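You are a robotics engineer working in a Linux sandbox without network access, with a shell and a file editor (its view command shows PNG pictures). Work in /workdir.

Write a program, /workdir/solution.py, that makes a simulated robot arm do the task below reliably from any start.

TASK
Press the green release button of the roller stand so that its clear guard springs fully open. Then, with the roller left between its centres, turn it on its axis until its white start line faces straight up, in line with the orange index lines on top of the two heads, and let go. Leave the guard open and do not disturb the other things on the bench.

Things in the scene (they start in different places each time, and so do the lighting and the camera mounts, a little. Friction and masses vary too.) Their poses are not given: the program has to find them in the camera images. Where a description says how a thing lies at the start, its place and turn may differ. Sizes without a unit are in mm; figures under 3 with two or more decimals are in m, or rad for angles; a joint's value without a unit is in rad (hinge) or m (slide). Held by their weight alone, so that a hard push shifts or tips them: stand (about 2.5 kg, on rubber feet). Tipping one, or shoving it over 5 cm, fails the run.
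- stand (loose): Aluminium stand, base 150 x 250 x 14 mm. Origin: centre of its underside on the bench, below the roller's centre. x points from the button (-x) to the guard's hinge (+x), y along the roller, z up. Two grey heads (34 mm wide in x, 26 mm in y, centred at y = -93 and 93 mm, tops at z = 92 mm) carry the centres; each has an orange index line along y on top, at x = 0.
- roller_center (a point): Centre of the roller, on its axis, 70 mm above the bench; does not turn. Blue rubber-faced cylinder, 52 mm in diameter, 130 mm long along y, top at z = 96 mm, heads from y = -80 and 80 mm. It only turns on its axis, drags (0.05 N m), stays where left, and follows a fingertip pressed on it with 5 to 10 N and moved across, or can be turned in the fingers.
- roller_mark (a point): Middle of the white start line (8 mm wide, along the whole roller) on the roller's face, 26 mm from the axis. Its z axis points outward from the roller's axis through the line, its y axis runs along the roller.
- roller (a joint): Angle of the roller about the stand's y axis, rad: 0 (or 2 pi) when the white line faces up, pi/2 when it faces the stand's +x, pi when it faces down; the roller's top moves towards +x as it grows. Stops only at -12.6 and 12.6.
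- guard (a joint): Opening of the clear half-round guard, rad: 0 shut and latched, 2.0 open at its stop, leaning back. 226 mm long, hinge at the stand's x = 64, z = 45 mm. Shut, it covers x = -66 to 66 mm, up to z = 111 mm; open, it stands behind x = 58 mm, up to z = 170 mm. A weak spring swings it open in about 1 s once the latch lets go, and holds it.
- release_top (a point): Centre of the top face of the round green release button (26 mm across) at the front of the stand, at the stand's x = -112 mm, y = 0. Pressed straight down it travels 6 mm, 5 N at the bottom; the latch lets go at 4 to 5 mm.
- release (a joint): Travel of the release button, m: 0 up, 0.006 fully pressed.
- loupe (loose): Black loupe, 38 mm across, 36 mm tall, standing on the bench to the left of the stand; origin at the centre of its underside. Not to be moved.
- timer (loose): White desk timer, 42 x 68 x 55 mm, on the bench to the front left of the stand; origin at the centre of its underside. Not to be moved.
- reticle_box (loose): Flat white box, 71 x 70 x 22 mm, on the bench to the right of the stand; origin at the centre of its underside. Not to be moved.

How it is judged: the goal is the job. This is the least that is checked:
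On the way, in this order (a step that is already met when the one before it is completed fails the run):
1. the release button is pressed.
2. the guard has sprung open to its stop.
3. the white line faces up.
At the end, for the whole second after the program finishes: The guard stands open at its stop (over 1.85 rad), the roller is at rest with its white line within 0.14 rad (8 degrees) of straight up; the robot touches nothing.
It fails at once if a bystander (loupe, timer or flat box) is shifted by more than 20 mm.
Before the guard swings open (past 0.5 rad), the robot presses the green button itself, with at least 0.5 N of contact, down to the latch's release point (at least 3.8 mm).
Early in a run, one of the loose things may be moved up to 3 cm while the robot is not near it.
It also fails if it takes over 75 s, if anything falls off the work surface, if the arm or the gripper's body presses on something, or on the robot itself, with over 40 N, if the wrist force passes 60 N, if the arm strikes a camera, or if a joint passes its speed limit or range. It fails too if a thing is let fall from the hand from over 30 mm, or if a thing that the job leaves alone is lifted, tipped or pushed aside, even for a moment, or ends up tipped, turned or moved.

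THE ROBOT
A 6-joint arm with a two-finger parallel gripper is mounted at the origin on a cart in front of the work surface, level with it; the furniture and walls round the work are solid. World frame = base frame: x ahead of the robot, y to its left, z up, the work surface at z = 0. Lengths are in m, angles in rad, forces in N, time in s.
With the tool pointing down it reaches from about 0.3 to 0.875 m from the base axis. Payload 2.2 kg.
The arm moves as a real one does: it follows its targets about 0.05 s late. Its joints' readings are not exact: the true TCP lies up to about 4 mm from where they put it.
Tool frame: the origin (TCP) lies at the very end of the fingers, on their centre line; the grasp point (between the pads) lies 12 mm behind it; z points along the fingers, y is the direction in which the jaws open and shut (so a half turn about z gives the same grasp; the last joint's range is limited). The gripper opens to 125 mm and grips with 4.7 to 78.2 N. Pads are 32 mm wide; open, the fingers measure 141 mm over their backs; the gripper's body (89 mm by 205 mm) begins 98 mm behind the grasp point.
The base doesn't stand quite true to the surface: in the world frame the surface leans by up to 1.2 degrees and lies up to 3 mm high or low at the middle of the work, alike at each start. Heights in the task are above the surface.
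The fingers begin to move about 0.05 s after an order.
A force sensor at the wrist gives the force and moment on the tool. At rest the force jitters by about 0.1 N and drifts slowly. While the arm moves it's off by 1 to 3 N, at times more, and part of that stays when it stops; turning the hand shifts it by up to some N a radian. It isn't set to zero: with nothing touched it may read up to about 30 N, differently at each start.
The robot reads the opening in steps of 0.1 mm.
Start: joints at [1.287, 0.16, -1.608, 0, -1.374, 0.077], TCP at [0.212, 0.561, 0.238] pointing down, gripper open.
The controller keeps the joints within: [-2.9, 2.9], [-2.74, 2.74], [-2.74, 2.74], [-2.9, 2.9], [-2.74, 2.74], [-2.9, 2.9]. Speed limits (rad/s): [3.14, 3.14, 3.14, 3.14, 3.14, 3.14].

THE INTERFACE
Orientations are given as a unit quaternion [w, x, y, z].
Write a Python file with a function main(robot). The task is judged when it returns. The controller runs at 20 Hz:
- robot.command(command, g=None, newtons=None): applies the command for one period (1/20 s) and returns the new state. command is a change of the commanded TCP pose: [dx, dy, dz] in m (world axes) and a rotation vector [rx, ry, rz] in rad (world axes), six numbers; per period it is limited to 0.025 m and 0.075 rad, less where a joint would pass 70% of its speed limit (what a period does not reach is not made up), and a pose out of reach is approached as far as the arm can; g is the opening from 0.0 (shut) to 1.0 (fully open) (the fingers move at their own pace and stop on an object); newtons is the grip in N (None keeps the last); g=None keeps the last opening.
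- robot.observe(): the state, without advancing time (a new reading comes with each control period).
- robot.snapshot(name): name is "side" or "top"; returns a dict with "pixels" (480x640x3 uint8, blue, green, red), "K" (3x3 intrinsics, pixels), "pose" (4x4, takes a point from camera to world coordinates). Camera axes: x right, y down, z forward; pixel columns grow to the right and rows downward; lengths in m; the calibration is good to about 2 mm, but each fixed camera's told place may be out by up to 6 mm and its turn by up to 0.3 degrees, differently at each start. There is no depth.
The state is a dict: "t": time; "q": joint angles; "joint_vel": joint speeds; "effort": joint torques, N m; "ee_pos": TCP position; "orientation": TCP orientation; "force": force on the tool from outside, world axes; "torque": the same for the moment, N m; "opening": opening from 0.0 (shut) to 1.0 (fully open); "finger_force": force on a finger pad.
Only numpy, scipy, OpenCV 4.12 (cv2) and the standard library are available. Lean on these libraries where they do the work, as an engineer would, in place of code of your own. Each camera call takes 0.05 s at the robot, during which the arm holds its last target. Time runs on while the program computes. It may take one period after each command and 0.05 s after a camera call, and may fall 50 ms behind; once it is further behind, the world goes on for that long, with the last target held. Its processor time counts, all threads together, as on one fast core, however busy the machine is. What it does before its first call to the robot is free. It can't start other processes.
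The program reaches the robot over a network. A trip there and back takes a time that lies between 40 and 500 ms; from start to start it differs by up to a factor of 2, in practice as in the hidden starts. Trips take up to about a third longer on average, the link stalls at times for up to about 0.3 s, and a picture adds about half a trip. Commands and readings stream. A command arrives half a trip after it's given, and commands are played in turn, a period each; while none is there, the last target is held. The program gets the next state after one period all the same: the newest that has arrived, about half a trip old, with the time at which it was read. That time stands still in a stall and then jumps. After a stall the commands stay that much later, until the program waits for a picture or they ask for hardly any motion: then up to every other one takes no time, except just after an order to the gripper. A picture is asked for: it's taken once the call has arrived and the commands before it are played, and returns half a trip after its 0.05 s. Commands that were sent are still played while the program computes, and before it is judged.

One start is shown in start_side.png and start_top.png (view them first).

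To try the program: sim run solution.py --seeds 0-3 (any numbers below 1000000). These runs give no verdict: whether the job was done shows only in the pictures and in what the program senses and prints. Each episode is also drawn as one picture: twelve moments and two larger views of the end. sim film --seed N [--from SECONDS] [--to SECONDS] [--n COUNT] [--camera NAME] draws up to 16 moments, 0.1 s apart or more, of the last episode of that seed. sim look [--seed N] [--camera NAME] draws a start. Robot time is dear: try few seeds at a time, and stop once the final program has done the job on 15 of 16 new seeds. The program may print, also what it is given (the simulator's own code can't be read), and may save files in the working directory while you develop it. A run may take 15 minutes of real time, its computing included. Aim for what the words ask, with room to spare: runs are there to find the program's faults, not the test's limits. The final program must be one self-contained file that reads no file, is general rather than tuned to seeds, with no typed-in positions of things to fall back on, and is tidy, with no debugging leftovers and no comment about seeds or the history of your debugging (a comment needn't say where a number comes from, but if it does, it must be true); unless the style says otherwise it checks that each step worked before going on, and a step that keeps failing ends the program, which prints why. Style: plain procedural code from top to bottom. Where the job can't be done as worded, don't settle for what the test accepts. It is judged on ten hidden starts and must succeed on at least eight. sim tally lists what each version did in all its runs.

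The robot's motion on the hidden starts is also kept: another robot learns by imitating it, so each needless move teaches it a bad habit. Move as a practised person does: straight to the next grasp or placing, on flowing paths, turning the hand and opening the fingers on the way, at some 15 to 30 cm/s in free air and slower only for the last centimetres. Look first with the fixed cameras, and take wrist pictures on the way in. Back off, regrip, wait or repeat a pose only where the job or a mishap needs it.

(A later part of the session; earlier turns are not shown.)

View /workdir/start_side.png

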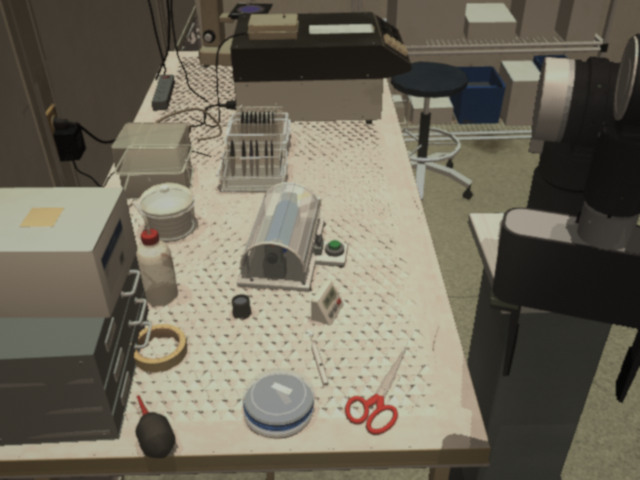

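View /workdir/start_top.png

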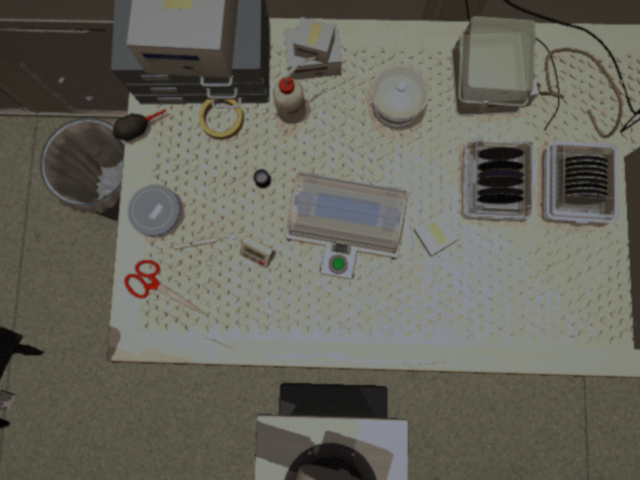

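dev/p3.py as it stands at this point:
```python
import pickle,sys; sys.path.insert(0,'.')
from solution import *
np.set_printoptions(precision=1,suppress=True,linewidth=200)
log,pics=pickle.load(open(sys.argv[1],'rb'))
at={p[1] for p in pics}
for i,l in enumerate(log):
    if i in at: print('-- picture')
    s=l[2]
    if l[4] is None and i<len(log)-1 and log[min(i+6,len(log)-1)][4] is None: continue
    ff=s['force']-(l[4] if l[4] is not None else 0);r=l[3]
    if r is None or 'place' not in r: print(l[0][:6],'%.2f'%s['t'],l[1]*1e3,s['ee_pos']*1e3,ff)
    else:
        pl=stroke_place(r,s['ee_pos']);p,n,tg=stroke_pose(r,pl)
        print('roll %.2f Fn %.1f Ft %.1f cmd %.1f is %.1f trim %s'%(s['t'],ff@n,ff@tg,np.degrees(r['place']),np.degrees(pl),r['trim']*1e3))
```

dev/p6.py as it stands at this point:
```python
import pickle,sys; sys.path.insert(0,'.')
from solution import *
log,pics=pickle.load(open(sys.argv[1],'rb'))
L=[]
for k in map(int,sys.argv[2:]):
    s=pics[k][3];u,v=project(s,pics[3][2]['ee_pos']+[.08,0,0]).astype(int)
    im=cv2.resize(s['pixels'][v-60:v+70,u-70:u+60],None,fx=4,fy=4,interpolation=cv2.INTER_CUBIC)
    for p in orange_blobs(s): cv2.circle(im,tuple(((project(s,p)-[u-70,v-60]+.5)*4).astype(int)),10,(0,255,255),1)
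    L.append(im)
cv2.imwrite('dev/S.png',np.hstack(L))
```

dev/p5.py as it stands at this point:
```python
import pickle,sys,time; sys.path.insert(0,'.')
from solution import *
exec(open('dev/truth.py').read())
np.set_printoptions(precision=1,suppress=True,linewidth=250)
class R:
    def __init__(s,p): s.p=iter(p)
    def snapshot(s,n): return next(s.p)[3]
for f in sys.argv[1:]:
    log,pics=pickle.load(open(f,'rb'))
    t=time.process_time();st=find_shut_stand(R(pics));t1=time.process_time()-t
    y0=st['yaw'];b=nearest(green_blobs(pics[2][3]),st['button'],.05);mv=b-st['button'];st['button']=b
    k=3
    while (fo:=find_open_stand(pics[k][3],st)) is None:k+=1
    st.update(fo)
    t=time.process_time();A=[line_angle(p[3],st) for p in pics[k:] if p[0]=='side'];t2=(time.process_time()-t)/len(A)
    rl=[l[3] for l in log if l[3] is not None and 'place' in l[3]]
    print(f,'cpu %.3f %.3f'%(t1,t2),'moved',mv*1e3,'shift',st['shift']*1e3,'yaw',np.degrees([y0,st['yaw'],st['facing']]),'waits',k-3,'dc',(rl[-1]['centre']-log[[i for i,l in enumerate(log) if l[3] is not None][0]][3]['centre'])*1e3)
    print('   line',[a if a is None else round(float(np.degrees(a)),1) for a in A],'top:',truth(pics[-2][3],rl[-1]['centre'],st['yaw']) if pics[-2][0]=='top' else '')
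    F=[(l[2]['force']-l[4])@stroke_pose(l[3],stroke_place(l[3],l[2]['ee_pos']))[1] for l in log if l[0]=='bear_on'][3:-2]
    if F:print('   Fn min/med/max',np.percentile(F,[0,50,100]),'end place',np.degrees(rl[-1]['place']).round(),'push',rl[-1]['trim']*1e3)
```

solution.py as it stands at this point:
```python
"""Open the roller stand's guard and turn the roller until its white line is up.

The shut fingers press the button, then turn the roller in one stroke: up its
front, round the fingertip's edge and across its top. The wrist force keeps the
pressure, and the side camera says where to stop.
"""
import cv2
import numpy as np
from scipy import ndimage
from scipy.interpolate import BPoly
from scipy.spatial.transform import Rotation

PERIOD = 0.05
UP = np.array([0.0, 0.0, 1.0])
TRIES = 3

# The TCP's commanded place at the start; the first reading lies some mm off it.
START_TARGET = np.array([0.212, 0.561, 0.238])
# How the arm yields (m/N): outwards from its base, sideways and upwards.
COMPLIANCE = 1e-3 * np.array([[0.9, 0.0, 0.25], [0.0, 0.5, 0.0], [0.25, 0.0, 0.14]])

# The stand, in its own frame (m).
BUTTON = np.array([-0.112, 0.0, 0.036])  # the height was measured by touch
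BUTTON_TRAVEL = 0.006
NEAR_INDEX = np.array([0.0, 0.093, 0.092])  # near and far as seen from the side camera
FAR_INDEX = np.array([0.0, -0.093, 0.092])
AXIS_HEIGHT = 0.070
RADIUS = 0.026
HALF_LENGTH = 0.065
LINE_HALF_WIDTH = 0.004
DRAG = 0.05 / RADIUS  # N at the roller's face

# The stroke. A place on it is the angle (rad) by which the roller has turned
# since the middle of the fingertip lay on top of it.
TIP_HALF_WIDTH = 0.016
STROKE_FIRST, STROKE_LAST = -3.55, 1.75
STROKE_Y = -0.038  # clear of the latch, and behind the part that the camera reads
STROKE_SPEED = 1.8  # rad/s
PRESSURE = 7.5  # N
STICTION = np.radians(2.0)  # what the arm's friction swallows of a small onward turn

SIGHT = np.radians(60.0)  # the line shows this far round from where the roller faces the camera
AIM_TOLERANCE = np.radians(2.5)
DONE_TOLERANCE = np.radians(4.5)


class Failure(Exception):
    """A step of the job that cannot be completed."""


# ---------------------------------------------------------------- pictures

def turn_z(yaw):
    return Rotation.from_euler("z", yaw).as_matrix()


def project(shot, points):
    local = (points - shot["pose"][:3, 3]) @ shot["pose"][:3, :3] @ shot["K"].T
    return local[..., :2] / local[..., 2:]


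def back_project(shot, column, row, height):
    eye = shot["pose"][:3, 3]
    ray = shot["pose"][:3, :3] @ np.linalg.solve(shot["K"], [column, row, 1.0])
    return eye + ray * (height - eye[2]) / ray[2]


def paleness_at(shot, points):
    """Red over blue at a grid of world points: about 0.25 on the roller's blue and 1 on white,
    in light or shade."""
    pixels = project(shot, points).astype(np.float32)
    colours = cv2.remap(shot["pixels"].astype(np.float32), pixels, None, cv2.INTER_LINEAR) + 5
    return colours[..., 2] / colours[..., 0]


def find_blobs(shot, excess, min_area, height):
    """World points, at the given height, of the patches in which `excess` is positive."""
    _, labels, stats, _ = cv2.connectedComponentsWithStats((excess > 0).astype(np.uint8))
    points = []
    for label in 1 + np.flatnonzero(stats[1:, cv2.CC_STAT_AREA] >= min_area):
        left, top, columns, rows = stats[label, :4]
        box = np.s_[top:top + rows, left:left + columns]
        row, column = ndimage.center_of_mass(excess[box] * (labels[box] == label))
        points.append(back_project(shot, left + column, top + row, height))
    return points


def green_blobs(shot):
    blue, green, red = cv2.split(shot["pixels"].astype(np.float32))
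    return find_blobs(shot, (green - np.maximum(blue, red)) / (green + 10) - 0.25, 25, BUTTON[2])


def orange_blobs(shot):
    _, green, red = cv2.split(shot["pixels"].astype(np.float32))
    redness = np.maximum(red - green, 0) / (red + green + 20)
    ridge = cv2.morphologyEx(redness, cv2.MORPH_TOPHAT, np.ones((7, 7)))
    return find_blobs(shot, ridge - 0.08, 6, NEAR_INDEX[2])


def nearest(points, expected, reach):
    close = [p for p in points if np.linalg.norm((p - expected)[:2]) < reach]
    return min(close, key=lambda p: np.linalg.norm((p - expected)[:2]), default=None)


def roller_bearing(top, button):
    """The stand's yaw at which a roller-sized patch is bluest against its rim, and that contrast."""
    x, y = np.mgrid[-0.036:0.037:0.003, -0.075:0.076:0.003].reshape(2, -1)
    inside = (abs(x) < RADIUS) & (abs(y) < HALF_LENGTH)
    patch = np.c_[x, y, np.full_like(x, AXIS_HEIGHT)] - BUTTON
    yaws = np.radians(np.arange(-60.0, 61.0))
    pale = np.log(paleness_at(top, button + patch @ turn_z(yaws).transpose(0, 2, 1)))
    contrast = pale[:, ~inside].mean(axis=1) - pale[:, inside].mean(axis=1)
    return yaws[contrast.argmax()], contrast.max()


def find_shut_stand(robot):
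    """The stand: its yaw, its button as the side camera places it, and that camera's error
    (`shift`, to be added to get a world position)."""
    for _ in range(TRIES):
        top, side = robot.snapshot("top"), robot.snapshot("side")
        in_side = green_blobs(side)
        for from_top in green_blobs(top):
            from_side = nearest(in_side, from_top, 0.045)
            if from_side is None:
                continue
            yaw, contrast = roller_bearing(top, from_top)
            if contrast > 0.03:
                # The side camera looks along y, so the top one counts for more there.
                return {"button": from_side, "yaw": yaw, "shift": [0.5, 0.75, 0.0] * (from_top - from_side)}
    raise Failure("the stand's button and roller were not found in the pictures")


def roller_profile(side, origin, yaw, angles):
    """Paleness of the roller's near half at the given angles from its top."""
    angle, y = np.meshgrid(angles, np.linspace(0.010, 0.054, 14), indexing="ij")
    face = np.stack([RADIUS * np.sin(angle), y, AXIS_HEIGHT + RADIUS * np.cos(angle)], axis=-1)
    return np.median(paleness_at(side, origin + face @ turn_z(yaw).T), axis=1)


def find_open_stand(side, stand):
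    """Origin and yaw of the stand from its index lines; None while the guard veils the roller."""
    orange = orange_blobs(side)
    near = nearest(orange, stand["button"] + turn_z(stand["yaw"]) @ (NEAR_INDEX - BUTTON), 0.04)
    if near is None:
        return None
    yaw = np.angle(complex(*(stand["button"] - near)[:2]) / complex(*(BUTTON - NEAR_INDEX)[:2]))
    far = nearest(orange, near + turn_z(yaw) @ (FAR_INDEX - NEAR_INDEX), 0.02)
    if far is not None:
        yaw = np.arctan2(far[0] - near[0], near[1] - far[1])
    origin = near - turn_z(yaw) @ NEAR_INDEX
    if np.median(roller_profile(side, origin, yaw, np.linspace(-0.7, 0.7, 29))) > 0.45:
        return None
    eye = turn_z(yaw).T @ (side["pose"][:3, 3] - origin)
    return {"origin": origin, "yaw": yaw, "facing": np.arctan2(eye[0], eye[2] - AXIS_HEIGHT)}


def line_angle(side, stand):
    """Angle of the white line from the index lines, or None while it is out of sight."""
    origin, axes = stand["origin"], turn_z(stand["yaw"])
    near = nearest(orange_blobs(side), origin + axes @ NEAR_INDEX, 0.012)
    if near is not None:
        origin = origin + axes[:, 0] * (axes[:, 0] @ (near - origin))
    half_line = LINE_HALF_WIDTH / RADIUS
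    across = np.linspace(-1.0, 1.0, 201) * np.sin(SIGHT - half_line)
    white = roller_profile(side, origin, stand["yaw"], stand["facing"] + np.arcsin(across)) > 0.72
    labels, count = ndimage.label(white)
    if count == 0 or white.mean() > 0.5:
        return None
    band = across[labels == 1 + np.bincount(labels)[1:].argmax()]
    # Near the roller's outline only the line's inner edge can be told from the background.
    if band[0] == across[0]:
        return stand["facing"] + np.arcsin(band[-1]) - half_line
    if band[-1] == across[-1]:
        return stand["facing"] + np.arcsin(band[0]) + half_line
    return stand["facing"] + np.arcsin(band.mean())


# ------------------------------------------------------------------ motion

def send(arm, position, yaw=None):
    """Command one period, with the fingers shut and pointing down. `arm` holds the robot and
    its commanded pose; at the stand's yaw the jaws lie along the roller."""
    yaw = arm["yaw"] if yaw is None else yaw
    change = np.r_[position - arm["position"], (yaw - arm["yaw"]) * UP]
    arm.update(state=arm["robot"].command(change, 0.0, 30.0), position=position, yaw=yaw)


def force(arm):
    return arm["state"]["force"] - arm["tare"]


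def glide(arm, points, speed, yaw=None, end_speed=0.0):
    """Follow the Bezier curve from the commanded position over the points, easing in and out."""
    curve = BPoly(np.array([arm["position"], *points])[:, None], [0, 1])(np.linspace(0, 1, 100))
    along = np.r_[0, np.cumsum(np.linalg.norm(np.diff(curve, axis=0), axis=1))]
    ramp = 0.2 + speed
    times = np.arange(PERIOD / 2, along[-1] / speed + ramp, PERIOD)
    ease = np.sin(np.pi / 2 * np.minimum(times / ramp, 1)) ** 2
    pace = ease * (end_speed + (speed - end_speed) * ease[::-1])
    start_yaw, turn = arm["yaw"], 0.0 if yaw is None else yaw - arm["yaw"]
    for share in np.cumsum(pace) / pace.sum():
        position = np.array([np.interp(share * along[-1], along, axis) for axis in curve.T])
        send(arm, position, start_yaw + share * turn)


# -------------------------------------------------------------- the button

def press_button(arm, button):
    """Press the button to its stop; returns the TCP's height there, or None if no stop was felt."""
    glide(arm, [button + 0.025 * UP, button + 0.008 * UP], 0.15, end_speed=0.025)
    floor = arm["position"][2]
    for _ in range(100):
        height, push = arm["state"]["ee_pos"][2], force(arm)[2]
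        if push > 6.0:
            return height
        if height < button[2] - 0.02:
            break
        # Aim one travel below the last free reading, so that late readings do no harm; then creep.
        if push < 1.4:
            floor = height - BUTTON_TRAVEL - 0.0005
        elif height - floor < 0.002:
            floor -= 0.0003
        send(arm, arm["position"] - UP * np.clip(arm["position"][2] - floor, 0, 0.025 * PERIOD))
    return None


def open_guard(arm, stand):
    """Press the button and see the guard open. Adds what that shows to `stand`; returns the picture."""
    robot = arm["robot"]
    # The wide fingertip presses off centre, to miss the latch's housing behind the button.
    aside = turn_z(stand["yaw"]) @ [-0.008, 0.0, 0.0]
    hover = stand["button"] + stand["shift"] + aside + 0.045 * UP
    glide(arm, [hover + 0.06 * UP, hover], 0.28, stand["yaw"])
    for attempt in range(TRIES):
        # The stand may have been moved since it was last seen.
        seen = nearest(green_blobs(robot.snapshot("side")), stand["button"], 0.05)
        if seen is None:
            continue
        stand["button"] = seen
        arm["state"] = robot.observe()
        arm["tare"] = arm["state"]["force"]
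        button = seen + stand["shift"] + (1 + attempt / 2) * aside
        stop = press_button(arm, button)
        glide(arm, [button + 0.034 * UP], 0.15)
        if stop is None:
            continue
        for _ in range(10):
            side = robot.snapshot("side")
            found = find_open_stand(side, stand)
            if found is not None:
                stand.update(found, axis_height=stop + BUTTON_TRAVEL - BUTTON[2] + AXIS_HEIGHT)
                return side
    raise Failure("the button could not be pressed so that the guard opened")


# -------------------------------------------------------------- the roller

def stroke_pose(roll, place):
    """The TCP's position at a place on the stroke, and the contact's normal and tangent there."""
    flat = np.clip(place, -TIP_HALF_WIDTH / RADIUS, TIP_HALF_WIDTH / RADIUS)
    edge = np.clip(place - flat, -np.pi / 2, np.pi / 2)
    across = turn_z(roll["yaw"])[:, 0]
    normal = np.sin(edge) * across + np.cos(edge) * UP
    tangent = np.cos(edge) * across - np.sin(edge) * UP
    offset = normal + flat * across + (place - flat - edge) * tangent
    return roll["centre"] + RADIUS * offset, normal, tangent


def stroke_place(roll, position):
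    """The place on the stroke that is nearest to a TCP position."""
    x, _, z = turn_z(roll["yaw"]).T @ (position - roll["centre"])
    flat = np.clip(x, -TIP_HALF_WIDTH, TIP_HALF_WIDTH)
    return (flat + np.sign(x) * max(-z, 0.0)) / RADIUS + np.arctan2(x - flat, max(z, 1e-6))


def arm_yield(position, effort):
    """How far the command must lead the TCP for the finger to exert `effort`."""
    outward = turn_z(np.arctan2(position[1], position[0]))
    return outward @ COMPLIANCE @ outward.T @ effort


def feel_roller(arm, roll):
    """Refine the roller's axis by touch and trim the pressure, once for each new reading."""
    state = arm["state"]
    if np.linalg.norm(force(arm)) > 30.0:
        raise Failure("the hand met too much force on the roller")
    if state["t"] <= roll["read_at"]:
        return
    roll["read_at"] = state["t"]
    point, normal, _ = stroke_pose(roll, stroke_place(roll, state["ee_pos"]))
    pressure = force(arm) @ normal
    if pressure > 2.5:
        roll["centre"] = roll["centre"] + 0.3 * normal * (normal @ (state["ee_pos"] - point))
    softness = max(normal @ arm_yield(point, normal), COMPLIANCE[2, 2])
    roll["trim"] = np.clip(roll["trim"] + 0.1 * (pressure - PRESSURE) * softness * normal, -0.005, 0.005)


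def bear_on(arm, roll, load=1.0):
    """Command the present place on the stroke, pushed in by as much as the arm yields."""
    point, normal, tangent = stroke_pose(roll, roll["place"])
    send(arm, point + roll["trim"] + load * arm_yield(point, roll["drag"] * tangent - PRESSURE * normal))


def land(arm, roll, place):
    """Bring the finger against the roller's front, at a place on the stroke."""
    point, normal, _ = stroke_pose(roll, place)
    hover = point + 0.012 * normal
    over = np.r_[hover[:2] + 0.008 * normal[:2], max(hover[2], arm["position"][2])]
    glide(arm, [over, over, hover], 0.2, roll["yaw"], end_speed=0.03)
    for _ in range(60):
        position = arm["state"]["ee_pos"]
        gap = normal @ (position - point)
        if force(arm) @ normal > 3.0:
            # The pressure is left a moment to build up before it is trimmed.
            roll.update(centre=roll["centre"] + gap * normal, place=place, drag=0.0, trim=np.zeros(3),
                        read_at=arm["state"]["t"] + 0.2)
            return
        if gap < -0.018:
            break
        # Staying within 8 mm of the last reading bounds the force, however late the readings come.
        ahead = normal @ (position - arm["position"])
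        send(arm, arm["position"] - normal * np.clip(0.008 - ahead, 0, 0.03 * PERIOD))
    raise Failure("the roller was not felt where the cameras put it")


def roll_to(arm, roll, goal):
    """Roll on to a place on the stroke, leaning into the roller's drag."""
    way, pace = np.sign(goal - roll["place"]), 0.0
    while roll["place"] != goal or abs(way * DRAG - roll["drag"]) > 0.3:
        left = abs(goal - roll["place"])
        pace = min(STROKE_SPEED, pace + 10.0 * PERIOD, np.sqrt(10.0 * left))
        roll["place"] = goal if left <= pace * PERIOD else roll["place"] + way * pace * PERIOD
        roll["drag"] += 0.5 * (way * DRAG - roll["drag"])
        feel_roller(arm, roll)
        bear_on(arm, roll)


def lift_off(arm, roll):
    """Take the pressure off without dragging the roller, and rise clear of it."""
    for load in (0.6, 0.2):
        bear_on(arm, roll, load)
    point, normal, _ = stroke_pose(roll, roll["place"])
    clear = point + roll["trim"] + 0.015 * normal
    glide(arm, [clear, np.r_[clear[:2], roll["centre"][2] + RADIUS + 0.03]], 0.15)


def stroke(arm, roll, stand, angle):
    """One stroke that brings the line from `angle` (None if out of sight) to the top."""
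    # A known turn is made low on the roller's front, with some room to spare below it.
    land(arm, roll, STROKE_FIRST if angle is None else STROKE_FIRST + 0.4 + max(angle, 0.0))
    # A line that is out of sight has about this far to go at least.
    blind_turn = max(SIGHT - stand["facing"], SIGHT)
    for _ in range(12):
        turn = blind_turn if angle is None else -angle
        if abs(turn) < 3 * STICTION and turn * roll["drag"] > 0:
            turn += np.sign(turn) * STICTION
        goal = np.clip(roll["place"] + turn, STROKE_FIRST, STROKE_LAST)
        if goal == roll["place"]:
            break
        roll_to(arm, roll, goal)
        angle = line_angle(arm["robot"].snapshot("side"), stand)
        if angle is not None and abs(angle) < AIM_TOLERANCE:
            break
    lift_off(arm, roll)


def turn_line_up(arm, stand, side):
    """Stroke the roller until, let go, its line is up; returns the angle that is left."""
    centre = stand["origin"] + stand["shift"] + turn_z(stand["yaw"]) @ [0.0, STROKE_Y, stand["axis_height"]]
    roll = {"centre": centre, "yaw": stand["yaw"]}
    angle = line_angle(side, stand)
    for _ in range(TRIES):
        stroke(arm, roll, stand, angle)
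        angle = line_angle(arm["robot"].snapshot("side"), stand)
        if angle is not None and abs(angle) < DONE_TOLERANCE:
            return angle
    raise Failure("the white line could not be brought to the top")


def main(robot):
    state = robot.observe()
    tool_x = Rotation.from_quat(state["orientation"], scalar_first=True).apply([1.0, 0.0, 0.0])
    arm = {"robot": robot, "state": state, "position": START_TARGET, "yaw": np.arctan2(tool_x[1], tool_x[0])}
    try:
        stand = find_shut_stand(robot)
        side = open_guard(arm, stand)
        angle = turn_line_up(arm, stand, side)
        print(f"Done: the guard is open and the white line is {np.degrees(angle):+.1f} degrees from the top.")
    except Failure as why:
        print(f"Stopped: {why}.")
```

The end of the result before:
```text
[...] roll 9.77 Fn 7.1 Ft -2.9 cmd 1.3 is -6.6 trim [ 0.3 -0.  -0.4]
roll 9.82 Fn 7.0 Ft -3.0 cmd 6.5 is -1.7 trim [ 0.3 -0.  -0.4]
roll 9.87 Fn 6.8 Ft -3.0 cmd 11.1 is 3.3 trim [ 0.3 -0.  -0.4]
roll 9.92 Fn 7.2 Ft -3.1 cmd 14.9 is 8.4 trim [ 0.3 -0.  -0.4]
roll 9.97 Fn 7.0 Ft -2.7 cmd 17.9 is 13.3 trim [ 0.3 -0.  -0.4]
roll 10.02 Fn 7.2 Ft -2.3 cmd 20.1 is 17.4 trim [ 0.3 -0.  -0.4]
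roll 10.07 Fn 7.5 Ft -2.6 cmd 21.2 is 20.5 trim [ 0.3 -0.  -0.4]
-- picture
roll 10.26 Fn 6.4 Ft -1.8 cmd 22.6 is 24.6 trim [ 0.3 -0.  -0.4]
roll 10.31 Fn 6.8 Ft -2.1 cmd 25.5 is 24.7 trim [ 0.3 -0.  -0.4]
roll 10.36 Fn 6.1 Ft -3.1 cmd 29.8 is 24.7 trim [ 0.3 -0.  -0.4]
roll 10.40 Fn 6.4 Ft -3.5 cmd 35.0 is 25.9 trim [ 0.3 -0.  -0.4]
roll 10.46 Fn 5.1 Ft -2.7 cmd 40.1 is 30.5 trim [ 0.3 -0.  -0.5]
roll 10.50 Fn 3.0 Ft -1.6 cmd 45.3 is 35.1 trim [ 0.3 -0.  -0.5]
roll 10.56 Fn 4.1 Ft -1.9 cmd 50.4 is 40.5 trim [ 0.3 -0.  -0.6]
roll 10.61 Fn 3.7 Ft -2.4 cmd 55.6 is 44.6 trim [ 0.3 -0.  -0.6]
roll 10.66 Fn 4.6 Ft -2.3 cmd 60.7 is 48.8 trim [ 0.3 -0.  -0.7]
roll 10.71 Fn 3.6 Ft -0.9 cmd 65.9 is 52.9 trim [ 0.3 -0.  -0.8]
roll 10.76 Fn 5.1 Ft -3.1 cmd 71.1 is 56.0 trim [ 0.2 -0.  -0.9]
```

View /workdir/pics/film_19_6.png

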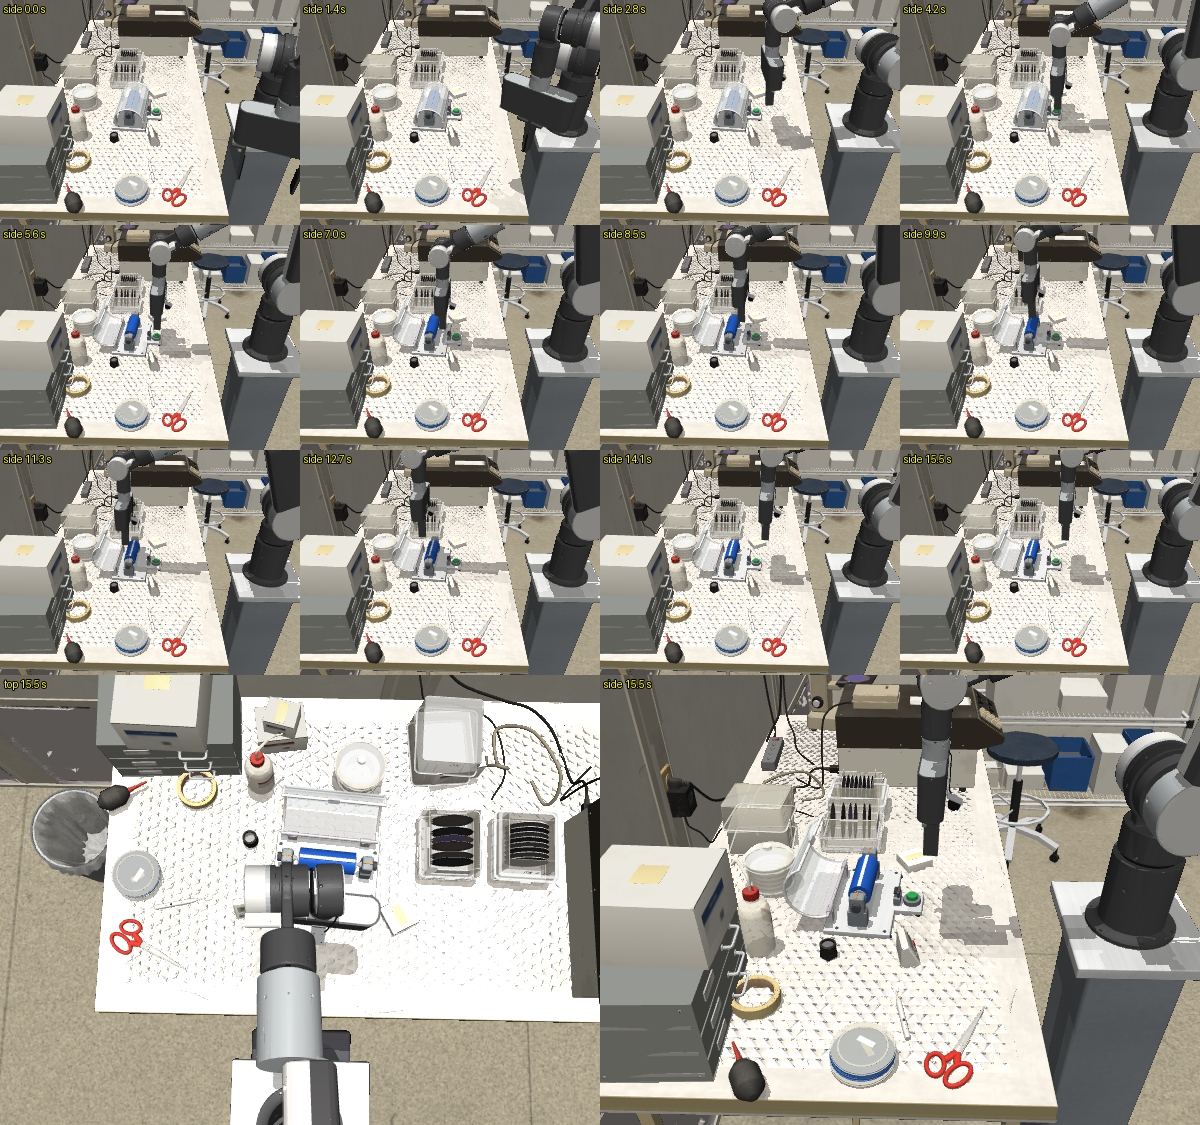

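```bash
cd /workdir; for f in 6048 85402 87213 56320; do echo == $f; python3 dev/p3.py dev/r_c_$f.pkl | grep -v '^main' > /tmp/o; n=$(grep -n '^roll' /tmp/o | tail -1 | cut -d: -f1); sed -n "$((n-10)),$((n+9))p" /tmp/o; done
```

```text
== 6048
roll 7.14 Fn 6.5 Ft -1.4 cmd -122.1 is -130.4 trim [ 0. -0. -0.]
roll 7.18 Fn 7.6 Ft -1.1 cmd -119.1 is -126.2 trim [ 0.1 -0.  -0. ]
roll 7.24 Fn 7.3 Ft -1.5 cmd -116.9 is -121.4 trim [ 0.1 -0.  -0. ]
roll 7.29 Fn 7.7 Ft -1.7 cmd -115.6 is -118.4 trim [ 0.1 -0.  -0. ]
-- picture
roll 7.46 Fn 7.9 Ft -1.5 cmd -114.2 is -115.4 trim [ 0.1 -0.   0. ]
roll 7.51 Fn 7.4 Ft -2.2 cmd -111.9 is -115.4 trim [ 0.1 -0.   0. ]
roll 7.56 Fn 7.1 Ft -2.6 cmd -110.5 is -114.8 trim [ 0.1 -0.   0. ]
-- picture
roll 7.73 Fn 8.1 Ft -1.4 cmd -110.5 is -110.6 trim [ 0.1 -0.   0. ]
roll 7.78 Fn 7.2 Ft -2.4 cmd -110.5 is -110.5 trim [ 0.1 -0.   0. ]
glide 7.83 [ 491.7 -114.3   77.6] [ 490.6 -113.9   77.3] [-4.6  0.8 -1.1]
glide 7.88 [ 490.9 -114.    77.8] [ 490.2 -113.6   77.6] [-3.  -0.2 -1. ]
glide 7.93 [ 488.9 -113.5   78.6] [ 490.3 -113.5   78. ] [-2.7  0.3 -1.1]
glide 7.98 [ 485.9 -112.6   81. ] [ 490.2 -113.6   78.3] [-1.2  0.  -1.8]
glide 8.03 [ 482.7 -111.8   85.5] [ 489.8 -113.4   79.2] [ 0.6 -0.3 -1.2]
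glide 8.08 [ 480.2 -111.    91.9] [ 487.5 -112.6   82.4] [ 1.2 -0.  -1. ]
glide 8.13 [ 478.4 -110.5   99.4] [ 482.9 -111.3   87.1] [-0.5  0.2 -1.4]
glide 8.18 [ 477.3 -110.2  107. ] [ 479.7 -110.4   92.6] [-1.3 -0.1 -1.5]
glide 8.23 [ 476.8 -110.1  113.9] [ 478.2 -109.9  102.3] [-0.  -0.   0.4]
== 85402
roll 9.96 Fn 6.3 Ft -2.3 cmd 14.2 is 6.7 trim [ 0.5  0.1 -0.7]
roll 10.01 Fn 6.4 Ft -2.4 cmd 17.2 is 11.8 trim [ 0.5  0.1 -0.7]
roll 10.06 Fn 7.0 Ft -2.4 cmd 19.4 is 16.3 trim [ 0.5  0.1 -0.7]
roll 10.11 Fn 7.1 Ft -2.3 cmd 20.5 is 19.9 trim [ 0.5  0.1 -0.7]
-- picture
roll 10.32 Fn 6.1 Ft -1.7 cmd 22.0 is 25.1 trim [ 0.5  0.1 -0.7]
roll 10.37 Fn 6.4 Ft -1.6 cmd 24.1 is 25.1 trim [ 0.5  0.1 -0.8]
roll 10.42 Fn 5.6 Ft -2.2 cmd 25.1 is 25.2 trim [ 0.5  0.1 -0.8]
-- picture
roll 10.63 Fn 5.6 Ft -1.5 cmd 25.1 is 29.3 trim [ 0.5  0.1 -0.8]
roll 10.68 Fn 5.9 Ft -1.4 cmd 25.1 is 29.3 trim [ 0.5  0.1 -0.8]
glide 10.73 [642.2  53.4  93.9] [643.5  54.3  94.6] [-1.5 -0.5  5.8]
glide 10.78 [642.2  53.4  94.7] [643.5  54.3  94.7] [-1.3 -0.7  4.9]
glide 10.83 [642.2  53.4  96.9] [643.5  54.3  94.7] [-1.2 -0.4  4.7]
glide 10.88 [642.2  53.4 100.8] [643.4  54.3  94.7] [-0.7 -0.6  3.6]
glide 10.93 [642.2  53.4 106.2] [643.2  54.3  95. ] [ 1.6 -0.7 -0.5]
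glide 10.98 [642.3  53.4 112.3] [641.1  54.   96.5] [-0.2 -0.7 -1.7]
glide 11.03 [642.3  53.4 117.8] [639.8  53.9 100.6] [-1.  -0.4 -2.4]
glide 11.07 [642.3  53.4 121.6] [640.2  53.9 106.2] [-1.8 -0.  -1.3]
glide 11.13 [642.3  53.4 123.8] [642.2  54.2 115.4] [-0.6 -0.8  0.9]
== 87213
roll 10.96 Fn 7.0 Ft -2.1 cmd 86.9 is 79.2 trim [ 0.1 -0.  -1.2]
roll 11.01 Fn 7.2 Ft -1.9 cmd 88.8 is 83.8 trim [ 0.  -0.  -1.3]
roll 11.06 Fn 7.4 Ft -1.8 cmd 89.4 is 87.3 trim [ 0.  -0.  -1.3]
-- picture
roll 11.25 Fn 6.8 Ft -1.3 cmd 90.8 is 90.6 trim [ 0.  -0.  -1.3]
roll 11.30 Fn 6.9 Ft -1.3 cmd 93.7 is 90.6 trim [-0.   0.  -1.3]
roll 11.35 Fn 6.7 Ft -2.4 cmd 95.8 is 90.9 trim [-0.1  0.  -1.4]
roll 11.40 Fn 6.9 Ft -2.7 cmd 96.9 is 92.8 trim [-0.1  0.  -1.4]
-- picture
roll 11.58 Fn 7.3 Ft -0.9 cmd 96.9 is 98.4 trim [-0.1  0.  -1.4]
roll 11.62 Fn 7.2 Ft -1.1 cmd 96.9 is 98.4 trim [-0.1  0.  -1.4]
glide 11.68 [641.  -95.6  78.6] [642.5 -94.9  79.5] [ 2.7 -0.5  3.2]
glide 11.73 [641.7 -95.7  78.9] [643.  -95.   79.3] [1.8 0.5 2.5]
glide 11.78 [643.3 -95.8  80.1] [643.2 -95.1  78.8] [ 2.6 -0.1  2.6]
glide 11.83 [645.9 -96.   82.5] [643.1 -94.9  78.9] [ 2.3 -0.6  1.3]
glide 11.88 [648.8 -96.3  86.7] [643.1 -94.9  79.4] [ 1.2 -0.2 -0.2]
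glide 11.93 [651.3 -96.5  92.5] [643.3 -94.8  80.7] [-0.3  0.2 -0.8]
glide 11.98 [653.2 -96.7  99.2] [644.7 -95.1  83.8] [-1.6  0.1 -1.1]
glide 12.03 [654.4 -96.8 106.2] [648.  -95.7  89.5] [-0.8  0.2 -1.3]
glide 12.08 [655.  -96.8 112.5] [651.5 -96.1  97. ] [-0.2  0.3  0.4]
== 56320
roll 10.29 Fn 5.6 Ft -2.8 cmd 66.5 is 53.6 trim [ 0.2 -0.1 -1.3]
roll 10.33 Fn 5.2 Ft -2.2 cmd 71.6 is 56.7 trim [ 0.2 -0.  -1.3]
roll 10.39 Fn 6.0 Ft -2.8 cmd 76.8 is 62.8 trim [ 0.2 -0.  -1.4]
roll 10.44 Fn 6.1 Ft -1.8 cmd 81.5 is 68.8 trim [ 0.1 -0.  -1.5]
roll 10.49 Fn 6.3 Ft -1.6 cmd 85.4 is 74.9 trim [ 0.1 -0.  -1.5]
roll 10.54 Fn 7.0 Ft -2.0 cmd 88.5 is 80.6 trim [ 0.  -0.  -1.6]
roll 10.59 Fn 7.3 Ft -1.4 cmd 90.8 is 85.5 trim [ 0.  -0.  -1.6]
roll 10.64 Fn 7.4 Ft -1.5 cmd 92.1 is 89.3 trim [ 0.  -0.  -1.6]
-- picture
roll 10.82 Fn 6.9 Ft -0.5 cmd 92.1 is 93.9 trim [ 0.  -0.  -1.6]
roll 10.88 Fn 6.3 Ft -0.4 cmd 92.1 is 93.9 trim [ 0.  -0.  -1.6]
glide 10.93 [625.4 -72.9  79.9] [626.5 -72.8  80.8] [ 2.2 -0.4  2.4]
glide 10.97 [626.1 -73.1  80.4] [626.9 -73.   80.7] [1.5 0.2 1.6]
glide 11.03 [627.8 -73.5  81.8] [627.2 -73.4  80.3] [ 2.3 -0.2  1.5]
glide 11.07 [630.4 -74.1  84.7] [627.  -73.3  80.3] [ 1.8 -0.2  0.8]
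glide 11.12 [633.3 -74.7  89.6] [627.  -73.3  81. ] [ 0.9  0.3 -1.8]
glide 11.18 [635.7 -75.3  96.2] [627.1 -73.6  82.8] [-1.6  0.3 -1.5]
glide 11.22 [637.3 -75.6 103.8] [629.1 -74.3  86.7] [-2.  -0.4 -2.3]
glide 11.28 [638.2 -75.8 110.8] [632.6 -75.1  93.3] [-0.6 -0.5 -0.6]
glide 11.32 [638.6 -75.9 116.5] [636.  -75.7 101.6] [ 0.2 -0.9 -0.5]
```

```bash
cd /workdir; python3 - <<'E'
s=open('solution.py').read()
def rep(a,b):
    global s
    assert s.count(a)==1,a
    s=s.replace(a,b)
rep("STICTION = np.radians(2.0)  # what the arm's friction swallows of a small onward turn\n","")
rep("""        if abs(turn) < 3 * STICTION and turn * roll["drag"] > 0:
            turn += np.sign(turn) * STICTION
""","")
rep("""        roll_to(arm, roll, goal)
""","""        roll_to(arm, roll, goal)
        if angle is not None:
            bear_on(arm, roll)  # a period for the arm to catch up before the line is measured
""")
rep("-3.55, 1.75","-3.55, 1.85")
rep("""    for load in (0.6, 0.2):
""","""    roll["drag"] = 0.0
    for load in (0.6, 0.2):
""")
rep("glide(arm, [clear, np.r_","glide(arm, [clear, clear, np.r_")
rep("clear = point + roll[\"trim\"] + 0.015 * normal","clear = point + roll[\"trim\"] + 0.012 * normal")
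open('solution.py','w').write(s)
E
cat > dev/stress.py <<'E'

_fs=find_shut_stand;_tl=turn_line_up;_la=line_angle
def find_shut_stand(robot):
    st=_fs(robot);st['button']=st['button']+np.array([.026,.015,0]);st['yaw']+=.05;return st
def turn_line_up(arm,stand,side):
    global line_angle
    for off in (-.7,.35,0):
        def line_angle(s,t,off=off):
            a=_la(s,t);print(' ',a and round(float(np.degrees(a-off)),1),end='');return a if a is None else a-off
        r=_tl(arm,stand,side);print(' |',arm['state']['t']);side=arm['robot'].snapshot('side')
    return r
E
(cat solution.py dev/stress.py; echo "TAG='s';TRUTH=True"; cat dev/wrap.py) > dev/w.py; sim run dev/w.py --seeds 8,9;python3 dev/p6.py dev/r_c_98069.pkl 1 2 3; python3 dev/p5.py dev/r_s_*
```

View /workdir/dev/S.png

```text
seed 8: ran (23.59 s)
  peaks (forces smoothed over 0.04 s; joint_speed as a share of its limit): {'wrist_N': 11.12, 'joint_speed': 0.22}
  printed:
      None  None  None  None  38.5  3.0  -1.2  -1.2 | 12.7333
      -60.8  -7.3  -0.5  -0.3 | 16.9417
      19.8  0.5  -0.2 | 20.4
    Done: the guard is open and the white line is -0.2 degrees from the top.
    /workdir/dev/r_s_98069.pkl t 20.6833
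seed 9: ran (20.78 s)
  peaks (forces smoothed over 0.04 s; joint_speed as a share of its limit): {'wrist_N': 11.88, 'joint_speed': 0.21}
  printed:
      None  None  None  -4.4  0.8  0.8 | 10.55
      -59.4  -5.4  -0.2  -0.2 | 14.4333
      19.9  0.8  -0.1 | 17.5083
    Done: the guard is open and the white line is -0.1 degrees from the top.
    /workdir/dev/r_s_85402.pkl t 17.825
seed 8 drawn, picture: /workdir/pics/film_21_8.png
seed 9 drawn, picture: /workdir/pics/film_21_9.png
2 run
dev/r_s_85402.pkl cpu 0.042 0.010 moved [0.9 0.4 0. ] shift [  1.2 -14.9   0. ] yaw [11.  11.3  6.4] waits 0 dc [-6.5 -1.3  0. ]
   line [None, None, None, -44.5, -39.3, -39.3, -39.3, 14.6, 19.9, 19.9, 19.9, 0.8, -0.1, -0.1, -0.1] top: (np.float64(0.5), np.float64(11.2))
   Fn min/med/max [ 2.8  7.2 10.8] end place -180.0 push [-0.8 -0.2  0. ]
dev/r_s_98069.pkl cpu 0.025 0.007 moved [-0.7  1.7  0. ] shift [0.8 5.6 0. ] yaw [11.  11.3 10.8] waits 0 dc [0.7 0.1 0. ]
   line [None, None, None, None, -1.6, -37.2, -41.3, -41.3, -40.7, 12.8, 19.5, 19.8, 19.8, 0.5, -0.2, -0.2, -0.2] top: (np.float64(-0.2), np.float64(11.7))
   Fn min/med/max [ 3.2  7.  11.5] end place -180.0 push [-0.9 -0.2  0. ]
```

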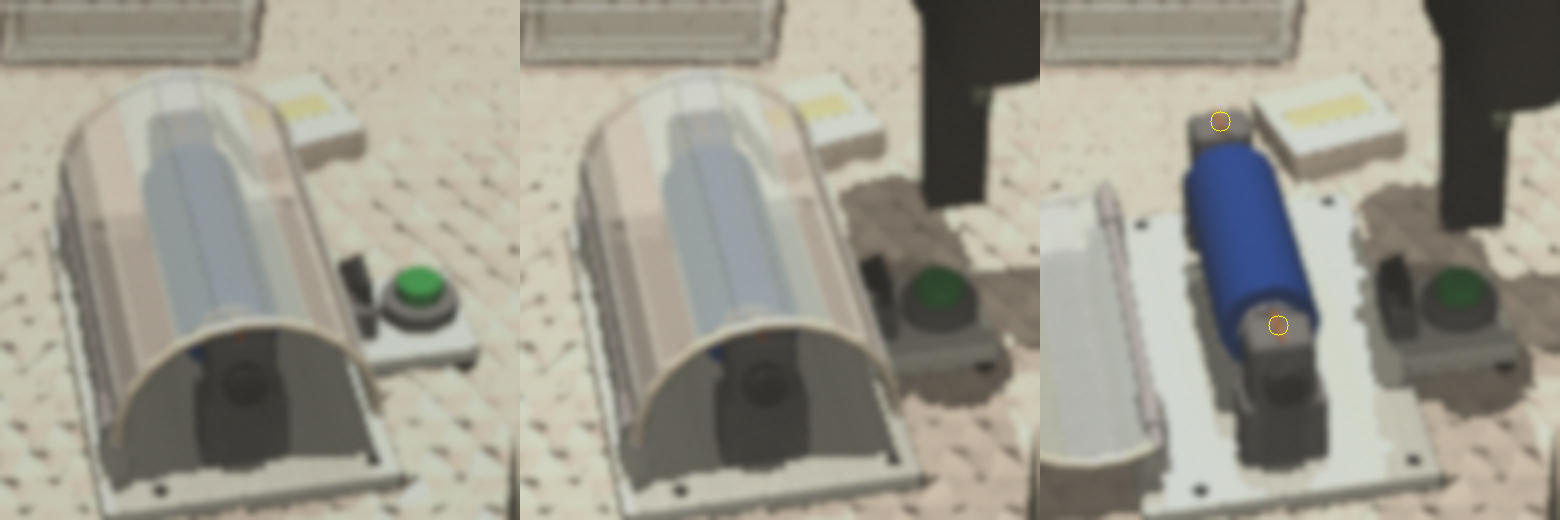

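```bash
cd /workdir; cat > dev/p7.py <<'E'
import pickle,sys,glob; sys.path.insert(0,'.')
from solution import *
np.set_printoptions(precision=2,suppress=True,linewidth=250)
class R:
    def __init__(s,p): s.p=iter(p)
    def snapshot(s,n): return next(s.p)[3]
def win(shot,sc,p,r=7):
    u,v=project(shot,p).round().astype(int);return sc[v-r:v+r+1,u-r:u+r+1]
for f in sorted(glob.glob('dev/r_[abc]_*')):
    log,pics=pickle.load(open(f,'rb'));st=find_shut_stand(R(pics))
    c=roller_bearing(pics[0][3],nearest(green_blobs(pics[0][3]),st['button'],.05))[1]
    G=[]
    for k in(0,1,2):
        s=pics[k][3];b,g,r=cv2.split(s['pixels'].astype('f4'));sc=(g-np.maximum(b,r))/(g+10)
        w=win(s,sc,st['button']+(st['shift']*1.3 if k==0 else 0),10);G+=[np.sort(w.ravel())[-25],(w>.25).sum()]
    k=3
    while (fo:=find_open_stand(pics[k][3],st)) is None:k+=1
    s=pics[k][3];b,g,r=cv2.split(s['pixels'].astype('f4'));sc=cv2.morphologyEx(np.maximum(r-g,0)/(r+g+20),cv2.MORPH_TOPHAT,np.ones((7,7)))
    O=[np.sort(win(s,sc,fo['origin']+turn_z(fo['yaw'])@q).ravel())[-6] for q in(NEAR_INDEX,FAR_INDEX)]
    pal=[np.median(roller_profile(p[3],fo['origin'],fo['yaw'],np.linspace(-.7,.7,29))) for p in [pics[2]]+pics[k:] if p[0]=='side']
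    mx=max(roller_profile(p[3],fo['origin'],fo['yaw'],np.linspace(-.7,.7,29)).max() for p in pics[k:] if p[0]=='side')
    print(f[6:],'contrast %.2f'%c,'green25/area',np.array(G),'orange6',np.array(O),len(orange_blobs(s)),'pale shut %.2f open %.2f max %.2f line %.2f'%(pal[0],pal[1],max(pal[1:]),mx))
E
python3 dev/p7.py
```

```text
a_45408.pkl contrast 0.11 green25/area [  0.53 115.     0.47  87.     0.43  96.  ] orange6 [0.17 0.15] 8 pale shut 0.92 open 0.22 max 0.41 line 1.03
a_58518.pkl contrast 0.10 green25/area [  0.49 102.     0.47  76.     0.43  76.  ] orange6 [0.22 0.14] 8 pale shut 0.91 open 0.23 max 0.30 line 1.07
b_43142.pkl contrast 0.11 green25/area [  0.59 113.     0.49  89.     0.47  93.  ] orange6 [0.22 0.15] 9 pale shut 0.98 open 0.24 max 0.29 line 1.13
b_6048.pkl contrast 0.09 green25/area [  0.54 117.     0.47  82.     0.47  87.  ] orange6 [0.17 0.14] 8 pale shut 0.93 open 0.22 max 0.35 line 1.03
b_65021.pkl contrast 0.17 green25/area [  0.54 108.     0.42  84.     0.32  78.  ] orange6 [0.14 0.11] 7 pale shut 0.89 open 0.33 max 0.62 line 1.09
b_9406.pkl contrast 0.13 green25/area [  0.51 108.     0.48  82.     0.45  84.  ] orange6 [0.16 0.14] 8 pale shut 0.88 open 0.22 max 0.25 line 1.15
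c_56320.pkl contrast 0.13 green25/area [  0.52 113.     0.43  84.     0.32  83.  ] orange6 [0.16 0.12] 8 pale shut 0.91 open 0.23 max 0.36 line 1.02
c_6048.pkl contrast 0.09 green25/area [  0.54 117.     0.47  82.     0.47  88.  ] orange6 [0.16 0.14] 9 pale shut 0.93 open 0.22 max 0.38 line 1.03
c_85402.pkl contrast 0.17 green25/area [  0.51 107.     0.42  91.     0.4   89.  ] orange6 [0.17 0.15] 7 pale shut 0.92 open 0.36 max 0.55 line 1.07
c_87213.pkl contrast 0.14 green25/area [ 0.41 97.    0.47 81.    0.46 80.  ] orange6 [0.14 0.12] 8 pale shut 0.83 open 0.21 max 0.24 line 1.01
c_9406.pkl contrast 0.13 green25/area [  0.51 108.     0.48  82.     0.45  82.  ] orange6 [0.16 0.14] 8 pale shut 0.88 open 0.22 max 0.25 line 1.14
c_98069.pkl contrast 0.18 green25/area [  0.56 109.     0.43  80.     0.29  67.  ] orange6 [0.13 0.09] 7 pale shut 0.93 open 0.41 max 0.60 line 1.11
```

```bash
cd /workdir; python3 - <<'E'
import pickle,glob,numpy as np
for f in sorted(glob.glob('dev/r_[abc]_*')):
    log,pics=pickle.load(open(f,'rb'))
    print(f,[np.percentile(pics[k][3]['pixels'][::4,::4].reshape(-1,3),.5,axis=0) for k in (0,1,3,-3)])
s=open('solution.py').read()
def rep(a,b,n=1):
    global s
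    assert s.count(a)==n,a
    s=s.replace(a,b)
rep('def project(shot','''def colours(shot):
    """The picture with the camera's black level taken off."""
    black = np.percentile(shot["pixels"][::4, ::4], 0.5, axis=(0, 1))
    return np.maximum(shot["pixels"] - black.astype(np.float32), 0)


def project(shot''')
rep('shot["pixels"].astype(np.float32)','colours(shot)',3)
rep('''    colours = cv2.remap(colours(shot), pixels, None, cv2.INTER_LINEAR) + 5
    return colours[..., 2] / colours[..., 0]''','''    blue, _, red = cv2.split(cv2.remap(colours(shot), pixels, None, cv2.INTER_LINEAR) + 8)
    return red / blue''')
open('solution.py','w').write(s)
E
sed -i "s/s\['pixels'\].astype('f4')/colours(s)/" dev/p7.py; python3 dev/p7.py
```

```text
dev/r_a_45408.pkl [array([16.995, 16.   , 17.   ]), array([14.   , 14.995, 14.   ]), array([16., 17., 16.]), array([16., 17., 16.])]
dev/r_a_58518.pkl [array([14., 13., 13.]), array([10., 11., 11.]), array([11., 13., 12.]), array([11., 13., 11.])]
dev/r_b_43142.pkl [array([14.   , 15.995, 17.   ]), array([13., 14., 15.]), array([16., 18., 17.]), array([15., 16., 16.])]
dev/r_b_6048.pkl [array([ 9., 10., 10.]), array([15., 16., 15.]), array([16.   , 16.   , 15.995]), array([14.   , 14.995, 14.   ])]
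dev/r_b_65021.pkl [array([14., 14., 15.]), array([14.   , 14.995, 15.   ]), array([18., 19., 19.]), array([15., 15., 16.])]
dev/r_b_9406.pkl [array([ 9.,  9., 10.]), array([7., 9., 9.]), array([ 8., 10., 10.]), array([8., 9., 9.])]
dev/r_c_56320.pkl [array([8., 8., 9.]), array([14., 14., 14.]), array([17., 17., 17.]), array([14., 14., 14.])]
dev/r_c_6048.pkl [array([ 9., 10., 10.]), array([15., 16., 15.]), array([16., 16., 16.]), array([15., 15., 14.])]
dev/r_c_85402.pkl [array([11., 11., 11.]), array([19., 20., 21.]), array([22., 24., 25.]), array([16., 17., 17.])]
dev/r_c_87213.pkl [array([21., 20., 20.]), array([10., 10., 10.]), array([12., 11., 11.]), array([10., 10., 10.])]
dev/r_c_9406.pkl [array([ 9.,  9., 10.]), array([7., 9., 9.]), array([ 8., 10., 10.]), array([8., 9., 9.])]
dev/r_c_98069.pkl [array([10., 12., 13.]), array([16., 17., 18.]), array([19., 20., 21.]), array([15.995, 17.   , 17.   ])]
a_45408.pkl contrast 0.12 green25/area [  0.63 119.     0.53  92.     0.57 104.  ] orange6 [0.2  0.17] 9 pale shut 0.91 open 0.15 max 0.31 line 1.05
a_58518.pkl contrast 0.11 green25/area [  0.56 107.     0.52  77.     0.51  81.  ] orange6 [0.24 0.17] 13 pale shut 0.90 open 0.16 max 0.20 line 1.08
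b_43142.pkl contrast 0.12 green25/area [  0.66 120.     0.55  94.     0.56  97.  ] orange6 [0.25 0.18] 9 pale shut 0.96 open 0.16 max 0.21 line 1.13
b_6048.pkl contrast 0.09 green25/area [  0.58 119.     0.54  89.     0.54  98.  ] orange6 [0.19 0.16] 7 pale shut 0.92 open 0.14 max 0.27 line 1.04
b_65021.pkl contrast 0.19 green25/area [  0.6  113.     0.47  88.     0.4   87.  ] orange6 [0.16 0.13] 9 pale shut 0.87 open 0.24 max 0.53 line 1.09
b_9406.pkl contrast 0.14 green25/area [  0.55 112.     0.5   82.     0.49  84.  ] orange6 [0.17 0.15] 12 pale shut 0.86 open 0.18 max 0.21 line 1.14
c_56320.pkl contrast 0.13 green25/area [  0.55 116.     0.47  92.     0.42  99.  ] orange6 [0.18 0.14] 7 pale shut 0.90 open 0.17 max 0.25 line 1.03
c_6048.pkl contrast 0.09 green25/area [  0.58 119.     0.54  89.     0.55  96.  ] orange6 [0.18 0.16] 7 pale shut 0.92 open 0.14 max 0.32 line 1.03
c_85402.pkl contrast 0.18 green25/area [  0.56 112.     0.47 100.     0.47 100.  ] orange6 [0.2  0.17] 7 pale shut 0.90 open 0.25 max 0.46 line 1.07
c_87213.pkl contrast 0.17 green25/area [  0.5  100.     0.51  85.     0.52  85.  ] orange6 [0.15 0.13] 7 pale shut 0.82 open 0.16 max 0.18 line 1.02
c_9406.pkl contrast 0.14 green25/area [  0.55 112.     0.5   82.     0.51  84.  ] orange6 [0.17 0.15] 11 pale shut 0.87 open 0.18 max 0.20 line 1.14
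c_98069.pkl contrast 0.19 green25/area [  0.6  110.     0.47  86.     0.38  86.  ] orange6 [0.15 0.11] 7 pale shut 0.91 open 0.32 max 0.50 line 1.10
```

```bash
cd /workdir; python3 - <<'E'
s=open('solution.py').read()
def rep(a,b,n=1):
    global s
    assert s.count(a)==n,a
    s=s.replace(a,b)
rep("(green + 10) - 0.25","(green + 10) - 0.22")
rep("ridge - 0.08","ridge - 0.07")
rep("29))) > 0.45","29))) > 0.6")
rep("about 0.25 on the roller's blue and 1 on white,\n    in light or shade.","0.15 to 0.5 on the roller's blue and about 1\n    on white, in light or shade.")
rep('''    white = roller_profile(side, origin, stand["yaw"], stand["facing"] + np.arcsin(across)) > 0.72
    labels, count = ndimage.label(white)
    if count == 0 or white.mean() > 0.5:
''','''    pale = roller_profile(side, origin, stand["yaw"], stand["facing"] + np.arcsin(across))
    rubber = np.median(pale)
    labels, count = ndimage.label(pale > rubber + 0.62 * (1 - rubber))
    if count == 0 or rubber > 0.75:
''')
open('solution.py','w').write(s)
E
python3 dev/p5.py dev/r_[bcs]_* | grep -v Fn | cut -c1-170; python3 dev/p7.py | awk '{print $1,$(NF-10),$(NF-9),$(NF-8)}'; sim run solution.py --seeds 100-105
```

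```text
dev/r_b_43142.pkl cpu 0.045 0.020 moved [-0.2  0.9  0. ] shift [-1.7  1.8  0. ] yaw [ -9.   -8.7 -15.8] waits 0 dc [ 1.6 -0.2  0.5]
   line [None, None, -3.9, -2.3, -0.5, 1.6, 1.9] top: (np.float64(2.4), np.float64(-8.7))
a_45408.pkl 0.17] 17 pale
a_58518.pkl 0.17] 48 pale
b_43142.pkl 0.18] 14 pale
b_6048.pkl 0.16] 8 pale
b_65021.pkl 0.13] 13 pale
b_9406.pkl 0.15] 24 pale
c_56320.pkl 0.14] 9 pale
c_6048.pkl 0.16] 7 pale
c_85402.pkl 0.17] 10 pale
c_87213.pkl 0.13] 9 pale
c_9406.pkl 0.15] 26 pale
c_98069.pkl 0.11] 8 pale
seed 100: ran (10.22 s)
  peaks (forces smoothed over 0.04 s; joint_speed as a share of its limit): {'wrist_N': 12.15, 'joint_speed': 0.2}
  printed:
    Done: the guard is open and the white line is +0.5 degrees from the top.
seed 101: ran (12.95 s)
  peaks (forces smoothed over 0.04 s; joint_speed as a share of its limit): {'wrist_N': 14.09, 'joint_speed': 0.21}
  printed:
    Done: the guard is open and the white line is +1.2 degrees from the top.
seed 102: ran (10.64 s)
  peaks (forces smoothed over 0.04 s; joint_speed as a share of its limit): {'wrist_N': 13.07, 'joint_speed': 0.21}
  printed:
    Done: the guard is open and the white line is +1.8 degrees from the top.
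seed 103: ran (12.57 s)
  peaks (forces smoothed over 0.04 s; joint_speed as a share of its limit): {'wrist_N': 12.03, 'joint_speed': 0.21}
  printed:
    Done: the guard is open and the white line is -0.2 degrees from the top.
seed 104: ran (12.6 s)
  peaks (forces smoothed over 0.04 s; joint_speed as a share of its limit): {'wrist_N': 12.19, 'joint_speed': 0.24}
  printed:
    Done: the guard is open and the white line is +0.6 degrees from the top.
seed 105: ran (11.77 s)
  peaks (forces smoothed over 0.04 s; joint_speed as a share of its limit): {'wrist_N': 10.49, 'joint_speed': 0.21}
  printed:
    Done: the guard is open and the white line is +0.4 degrees from the top.
seed 100 drawn, picture: /workdir/pics/film_27_100.png
seed 101 drawn, picture: /workdir/pics/film_27_101.png
seed 102 drawn, picture: /workdir/pics/film_27_102.png
seed 103 drawn, picture: /workdir/pics/film_27_103.png
seed 104 drawn, picture: /workdir/pics/film_27_104.png
seed 105 drawn, picture: /workdir/pics/film_27_105.png
6 run
Traceback (most recent call last):
  File "/workdir/dev/p5.py", line 20, in <module>
    if F:print('   Fn min/med/max',np.percentile(F,[0,50,100]),'end place',np.degrees(rl[-1]['place']).round(),'push',rl[-1]['trim']*1e3)
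                                                                                                                      ~~~~~~^^^^^^^^
KeyError: 'trim'
```

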